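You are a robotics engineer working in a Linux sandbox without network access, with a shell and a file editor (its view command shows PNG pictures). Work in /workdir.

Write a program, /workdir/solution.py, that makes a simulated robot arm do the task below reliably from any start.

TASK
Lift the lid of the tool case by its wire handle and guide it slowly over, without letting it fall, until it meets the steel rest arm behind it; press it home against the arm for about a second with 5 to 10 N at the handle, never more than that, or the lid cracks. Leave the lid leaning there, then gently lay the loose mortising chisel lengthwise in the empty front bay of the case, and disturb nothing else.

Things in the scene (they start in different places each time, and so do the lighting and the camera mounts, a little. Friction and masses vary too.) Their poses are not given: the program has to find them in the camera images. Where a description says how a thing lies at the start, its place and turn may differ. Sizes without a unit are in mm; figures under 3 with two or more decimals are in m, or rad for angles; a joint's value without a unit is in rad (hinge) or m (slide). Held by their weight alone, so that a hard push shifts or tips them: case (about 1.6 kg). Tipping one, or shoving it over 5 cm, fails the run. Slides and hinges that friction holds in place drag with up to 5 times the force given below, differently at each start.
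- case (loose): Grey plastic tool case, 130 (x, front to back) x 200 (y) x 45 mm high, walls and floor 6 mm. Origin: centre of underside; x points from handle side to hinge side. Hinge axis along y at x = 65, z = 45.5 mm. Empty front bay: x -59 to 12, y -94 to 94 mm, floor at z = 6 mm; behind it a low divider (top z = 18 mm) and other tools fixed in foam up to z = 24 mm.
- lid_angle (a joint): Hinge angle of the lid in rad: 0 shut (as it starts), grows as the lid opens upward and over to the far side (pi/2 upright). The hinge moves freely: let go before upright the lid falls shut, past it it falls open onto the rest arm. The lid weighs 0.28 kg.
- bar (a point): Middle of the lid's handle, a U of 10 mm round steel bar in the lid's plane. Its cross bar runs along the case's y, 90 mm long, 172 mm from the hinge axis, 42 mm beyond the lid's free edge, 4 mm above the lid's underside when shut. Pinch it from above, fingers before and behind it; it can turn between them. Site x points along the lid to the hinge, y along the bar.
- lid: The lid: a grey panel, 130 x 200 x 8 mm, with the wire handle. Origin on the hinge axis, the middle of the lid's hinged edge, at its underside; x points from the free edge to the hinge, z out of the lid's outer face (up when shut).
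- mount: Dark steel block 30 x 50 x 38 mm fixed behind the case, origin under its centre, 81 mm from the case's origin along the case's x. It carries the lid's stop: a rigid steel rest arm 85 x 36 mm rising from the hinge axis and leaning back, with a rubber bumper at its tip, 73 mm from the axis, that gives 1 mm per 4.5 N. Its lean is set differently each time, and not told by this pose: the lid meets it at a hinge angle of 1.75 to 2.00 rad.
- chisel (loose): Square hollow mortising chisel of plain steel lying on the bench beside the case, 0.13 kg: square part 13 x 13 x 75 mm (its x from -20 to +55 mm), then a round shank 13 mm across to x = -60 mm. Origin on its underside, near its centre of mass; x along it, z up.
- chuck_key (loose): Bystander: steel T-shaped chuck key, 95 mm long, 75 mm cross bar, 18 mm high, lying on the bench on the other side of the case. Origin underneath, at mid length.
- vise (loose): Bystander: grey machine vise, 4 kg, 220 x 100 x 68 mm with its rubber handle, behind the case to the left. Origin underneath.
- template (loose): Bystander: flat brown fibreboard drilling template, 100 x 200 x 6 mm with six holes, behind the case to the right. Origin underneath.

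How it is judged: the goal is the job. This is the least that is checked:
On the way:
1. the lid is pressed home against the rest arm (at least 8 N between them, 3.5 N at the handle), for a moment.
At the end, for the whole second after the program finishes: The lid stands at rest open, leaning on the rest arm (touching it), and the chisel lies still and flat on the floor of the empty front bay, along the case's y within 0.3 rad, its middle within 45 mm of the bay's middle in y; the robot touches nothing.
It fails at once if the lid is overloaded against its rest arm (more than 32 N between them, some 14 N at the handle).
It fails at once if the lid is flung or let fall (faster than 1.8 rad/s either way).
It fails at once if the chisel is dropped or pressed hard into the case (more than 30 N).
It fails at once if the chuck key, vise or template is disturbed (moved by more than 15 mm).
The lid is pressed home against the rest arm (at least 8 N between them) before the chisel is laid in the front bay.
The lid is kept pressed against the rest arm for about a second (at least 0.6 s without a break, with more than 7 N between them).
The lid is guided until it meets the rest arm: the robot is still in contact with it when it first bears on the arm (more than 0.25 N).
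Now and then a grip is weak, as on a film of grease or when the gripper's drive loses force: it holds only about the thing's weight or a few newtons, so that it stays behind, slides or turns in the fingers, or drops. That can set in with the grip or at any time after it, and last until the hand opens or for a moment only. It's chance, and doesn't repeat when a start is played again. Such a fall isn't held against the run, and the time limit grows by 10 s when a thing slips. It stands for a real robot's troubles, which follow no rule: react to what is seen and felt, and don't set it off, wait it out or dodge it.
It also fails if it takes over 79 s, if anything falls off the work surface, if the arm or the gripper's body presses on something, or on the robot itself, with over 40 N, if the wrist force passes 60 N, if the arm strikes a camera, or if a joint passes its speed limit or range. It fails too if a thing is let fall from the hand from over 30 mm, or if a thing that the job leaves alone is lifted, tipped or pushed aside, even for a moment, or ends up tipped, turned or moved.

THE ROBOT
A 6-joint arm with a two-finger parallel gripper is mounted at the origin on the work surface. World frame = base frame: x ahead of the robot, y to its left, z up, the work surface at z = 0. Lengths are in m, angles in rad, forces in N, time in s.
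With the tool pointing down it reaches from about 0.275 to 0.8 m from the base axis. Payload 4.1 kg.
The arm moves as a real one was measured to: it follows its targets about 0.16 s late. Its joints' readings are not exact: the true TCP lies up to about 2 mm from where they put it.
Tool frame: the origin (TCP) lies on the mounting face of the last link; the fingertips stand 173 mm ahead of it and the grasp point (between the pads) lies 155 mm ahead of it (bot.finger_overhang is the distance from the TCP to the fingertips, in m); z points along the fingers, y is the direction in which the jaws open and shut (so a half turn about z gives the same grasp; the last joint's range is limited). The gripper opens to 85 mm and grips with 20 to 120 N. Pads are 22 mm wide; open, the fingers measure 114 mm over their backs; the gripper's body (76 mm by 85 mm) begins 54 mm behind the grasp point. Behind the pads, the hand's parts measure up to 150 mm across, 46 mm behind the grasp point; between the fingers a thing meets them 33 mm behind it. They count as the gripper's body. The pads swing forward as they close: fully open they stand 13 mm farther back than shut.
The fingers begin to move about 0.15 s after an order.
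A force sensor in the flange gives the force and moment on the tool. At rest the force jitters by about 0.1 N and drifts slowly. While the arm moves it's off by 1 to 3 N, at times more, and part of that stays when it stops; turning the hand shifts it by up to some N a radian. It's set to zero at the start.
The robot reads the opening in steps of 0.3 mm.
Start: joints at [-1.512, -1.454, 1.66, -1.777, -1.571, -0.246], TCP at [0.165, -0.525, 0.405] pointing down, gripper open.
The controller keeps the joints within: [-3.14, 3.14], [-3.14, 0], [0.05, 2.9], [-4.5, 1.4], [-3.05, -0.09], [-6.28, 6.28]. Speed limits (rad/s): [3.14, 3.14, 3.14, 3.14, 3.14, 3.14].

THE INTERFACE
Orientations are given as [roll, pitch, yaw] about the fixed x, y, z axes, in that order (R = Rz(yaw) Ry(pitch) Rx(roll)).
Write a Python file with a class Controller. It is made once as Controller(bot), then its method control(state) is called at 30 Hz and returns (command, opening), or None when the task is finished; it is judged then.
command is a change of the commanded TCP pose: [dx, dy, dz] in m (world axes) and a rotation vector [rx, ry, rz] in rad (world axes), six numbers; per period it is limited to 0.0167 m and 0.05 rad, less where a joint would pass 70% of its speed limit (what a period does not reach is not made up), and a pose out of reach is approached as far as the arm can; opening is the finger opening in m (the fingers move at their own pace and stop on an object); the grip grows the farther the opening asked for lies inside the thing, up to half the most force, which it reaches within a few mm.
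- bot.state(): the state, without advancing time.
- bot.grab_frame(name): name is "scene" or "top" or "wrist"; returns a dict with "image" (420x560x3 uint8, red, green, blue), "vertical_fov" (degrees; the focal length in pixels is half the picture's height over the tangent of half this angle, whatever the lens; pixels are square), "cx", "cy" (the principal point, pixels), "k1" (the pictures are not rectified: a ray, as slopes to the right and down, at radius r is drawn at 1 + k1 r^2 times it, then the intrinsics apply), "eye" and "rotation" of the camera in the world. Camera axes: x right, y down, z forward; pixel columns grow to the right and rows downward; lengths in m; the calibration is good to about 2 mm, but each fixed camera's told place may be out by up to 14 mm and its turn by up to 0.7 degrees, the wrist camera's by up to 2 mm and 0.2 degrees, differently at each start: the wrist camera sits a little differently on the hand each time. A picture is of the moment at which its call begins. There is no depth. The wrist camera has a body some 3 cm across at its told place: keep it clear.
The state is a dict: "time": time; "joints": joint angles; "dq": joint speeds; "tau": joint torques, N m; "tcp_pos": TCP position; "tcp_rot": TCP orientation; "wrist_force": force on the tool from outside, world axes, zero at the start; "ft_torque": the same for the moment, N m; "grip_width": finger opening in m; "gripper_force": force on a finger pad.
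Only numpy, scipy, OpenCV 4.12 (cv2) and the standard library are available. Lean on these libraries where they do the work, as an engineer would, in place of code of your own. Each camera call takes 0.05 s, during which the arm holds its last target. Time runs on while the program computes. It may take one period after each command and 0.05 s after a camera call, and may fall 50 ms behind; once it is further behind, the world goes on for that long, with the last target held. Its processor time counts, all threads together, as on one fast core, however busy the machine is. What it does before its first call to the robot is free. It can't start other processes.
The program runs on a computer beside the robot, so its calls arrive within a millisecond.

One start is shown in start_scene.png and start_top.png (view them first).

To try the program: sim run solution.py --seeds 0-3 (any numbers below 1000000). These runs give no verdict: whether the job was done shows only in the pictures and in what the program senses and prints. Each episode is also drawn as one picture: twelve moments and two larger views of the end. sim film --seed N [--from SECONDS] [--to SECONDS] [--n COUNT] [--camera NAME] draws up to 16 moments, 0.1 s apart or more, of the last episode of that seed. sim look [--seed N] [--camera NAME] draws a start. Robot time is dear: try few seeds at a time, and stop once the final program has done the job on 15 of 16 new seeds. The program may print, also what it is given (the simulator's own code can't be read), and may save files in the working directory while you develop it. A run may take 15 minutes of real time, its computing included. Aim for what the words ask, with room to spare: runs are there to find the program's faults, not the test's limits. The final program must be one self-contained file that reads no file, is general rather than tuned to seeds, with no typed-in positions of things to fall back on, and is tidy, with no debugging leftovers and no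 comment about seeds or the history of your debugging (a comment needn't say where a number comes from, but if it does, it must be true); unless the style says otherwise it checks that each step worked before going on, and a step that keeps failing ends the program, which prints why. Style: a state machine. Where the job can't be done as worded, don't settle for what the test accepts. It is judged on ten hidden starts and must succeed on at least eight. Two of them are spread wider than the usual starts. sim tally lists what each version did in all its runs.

View /workdir/start_scene.png

View /workdir/start_top.png

```bash
cd /workdir; ls -la; sim --help; sim run --help; sim look --help; sim film --help; nproc; python3 -V
```

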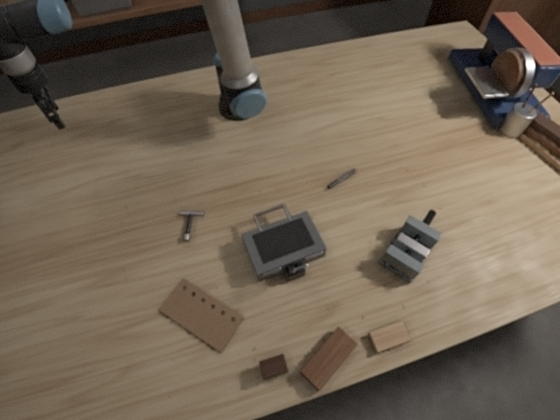

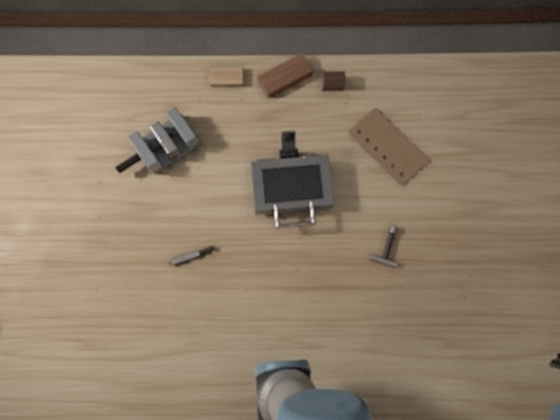

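```text
total 576
drwxr-xr-x  3 agent agent   4096 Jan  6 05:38 .
drwxr-xr-x 23 root  root    4096 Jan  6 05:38 ..
drwxr-xr-x  2 agent agent   4096 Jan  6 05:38 pics
-rw-r--r--  1 agent agent 296198 Jan  1  1970 start_scene.png
-rw-r--r--  1 agent agent 274618 Jan  1  1970 start_top.png
usage: sim [-h] {run,look,film,tally} ...

positional arguments:
  {run,look,film,tally}

options:
  -h, --help            show this help message and exit
usage: sim run [-h] [--seeds SEEDS] [--film] program

positional arguments:
  program

options:
  -h, --help     show this help message and exit
  --seeds SEEDS
  --film
usage: sim look [-h] [--seed SEED] [--camera CAMERA]

options:
  -h, --help       show this help message and exit
  --seed SEED
  --camera CAMERA
usage: sim film [-h] [--seed SEED] [--from START] [--to STOP] [--n N]
                [--camera CAMERA]

options:
  -h, --help       show this help message and exit
  --seed SEED
  --from START
  --to STOP
  --n N
  --camera CAMERA
4
Python 3.13.15
```

```bash
cd /workdir; for s in 0 1 2 3 4 5 6 7 8 9 10 11; do sim look --seed $s --camera top; done; sim look --seed 0 --camera wrist; ls pics; python3 -c "import cv2,scipy,numpy;print(cv2.__version__,scipy.__version__,numpy.__version__)"; python3 -c "import matplotlib"
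```

```text
picture: /workdir/pics/look_1.png
picture: /workdir/pics/look_2.png
picture: /workdir/pics/look_3.png
picture: /workdir/pics/look_4.png
picture: /workdir/pics/look_5.png
picture: /workdir/pics/look_6.png
picture: /workdir/pics/look_7.png
picture: /workdir/pics/look_8.png
picture: /workdir/pics/look_9.png
picture: /workdir/pics/look_10.png
picture: /workdir/pics/look_11.png
picture: /workdir/pics/look_12.png
picture: /workdir/pics/look_13.png
look_1.png
look_10.png
look_11.png
look_12.png
look_13.png
look_2.png
look_3.png
look_4.png
look_5.png
look_6.png
look_7.png
look_8.png
look_9.png
4.12.0 1.16.1 2.3.5
Traceback (most recent call last):
  File "<string>", line 1, in <module>
    import matplotlib
ModuleNotFoundError: No module named 'matplotlib'
```

```bash
cd /workdir; python3 -c "
import cv2,numpy as np
I=[cv2.imread(f'pics/look_{i}.png') for i in range(1,13)]
print(I[0].shape)
cv2.imwrite('m.png',np.vstack([np.hstack(I[i*3:i*3+3]) for i in range(4)]))"
```

View /workdir/m.png

View /workdir/pics/look_13.png

```text
(420, 560, 3)
```

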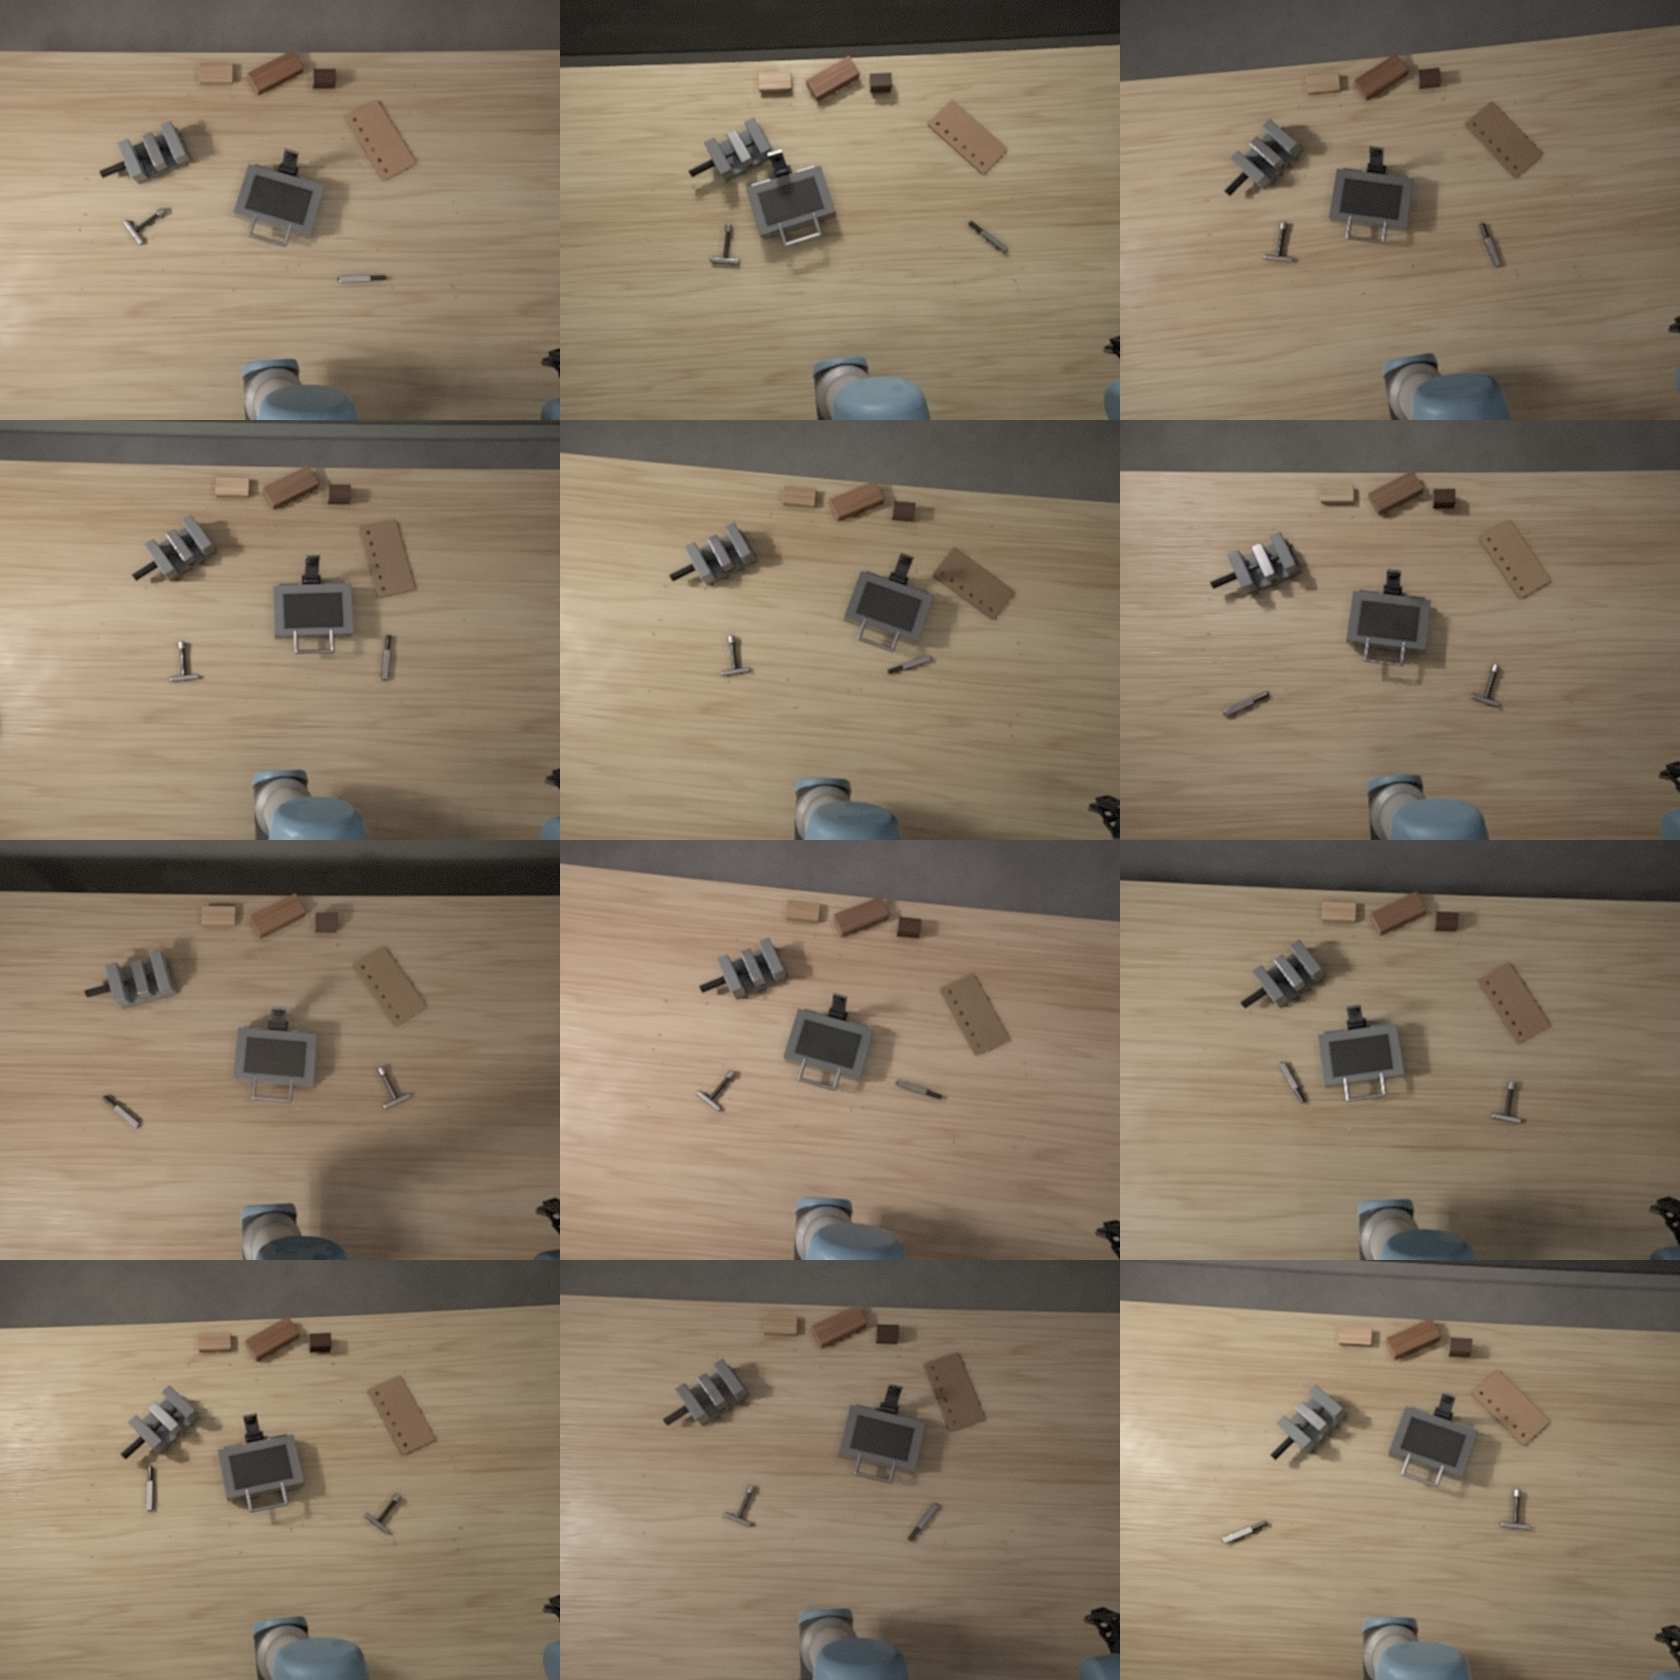

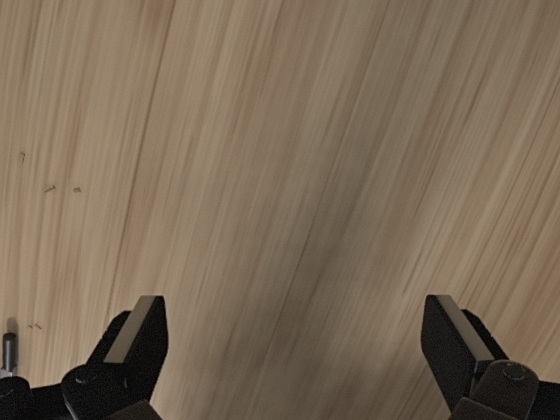

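```bash
cd /workdir; mkdir -p d; cat > probe.py <<'E'
import numpy as np, pickle, time
from scipy.spatial.transform import Rotation as Rot
np.set_printoptions(precision=4,suppress=True)
class Controller:
    def __init__(s,bot):
        s.bot=bot
        st=bot.state(); print(st, bot.finger_overhang, [a for a in dir(bot) if a[0]!='_'])
        F={}
        for n in ('top','scene','wrist'):
            f=bot.grab_frame(n);F[n]=f; print(n,{k:v for k,v in f.items() if k!='image'})
        R=Rot.from_euler('xyz',st['tcp_rot']).as_matrix()
        print(R, R.T@(np.array(f['eye'])-st['tcp_pos']), R.T@np.array(f['rotation']))
        pickle.dump(F,open('d/p_%d.pkl'%(time.time()*1000),'wb'))
    def control(s,st): return None
E
sim run probe.py --seeds 0; ls d
```

```text
seed 0: ran (1.45 s)
  peaks (forces smoothed over 0.04 s; joint_speed as a share of its limit): {'wrist_N': 0.02, 'joint_speed': 0.0}
  printed:
    {'time': 0.0, 'joints': array([-1.5121, -1.4535,  1.66  , -1.7773, -1.5708, -0.2461]), 'dq': array([ 0.0007, -0.0004, -0.0018, -0.0001, -0.0012,  0.0002]), 'tau': array([  0.0435, -27.8101, -22.6573,  -2.5713,  -0.0003,   0.0215]), 'tcp_pos': array([ 0.1651, -0.5246,  0.4047]), 'tcp_rot': array([-3.1416,  0.    , -1.266 ]), 'wrist_force': array([0., 0., 0.]), 'ft_torque': array([-0.0001, -0.0011,  0.0007]), 'gripper_force': 0.0, 'grip_width': 0.08552599999999999} 0.1734 ['Unreachable', 'finger_overhang', 'grab_frame', 'state']
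    top {'vertical_fov': 48.468341037433184, 'cx': 278.88009968365225, 'cy': 211.29422060687014, 'k1': 0.0375437684915395, 'eye': array([ 0.3246, -0.0042,  1.1832]), 'rotation': array([-2.9452, -0.001 , -1.5838])}
    scene {'vertical_fov': 66.26727809229398, 'cx': 280.3221111119579, 'cy': 209.86176002165288, 'k1': -0.054511728695139934, 'eye': array([ 0.9565, -0.145 ,  0.8724]), 'rotation': array([-2.63  , -0.0073,  1.2422])}
    wrist {'vertical_fov': 49.88107839709942, 'cx': 280.0837654114662, 'cy': 206.12113162156933, 'k1': -0.11671894475973883, 'eye': array([ 0.1932, -0.6011,  0.3726]), 'rotation': array([ 2.8192, -0.0001, -2.8374])}
    [[ 0.3001 -0.9539 -0.    ]
     [-0.9539 -0.3001  0.    ]
     [-0.     -0.     -1.    ]] [ 0.0814 -0.0039  0.0321] [ 0.8462 -2.6893  2.8374]
1 run
p_1799213974934.pkl
```

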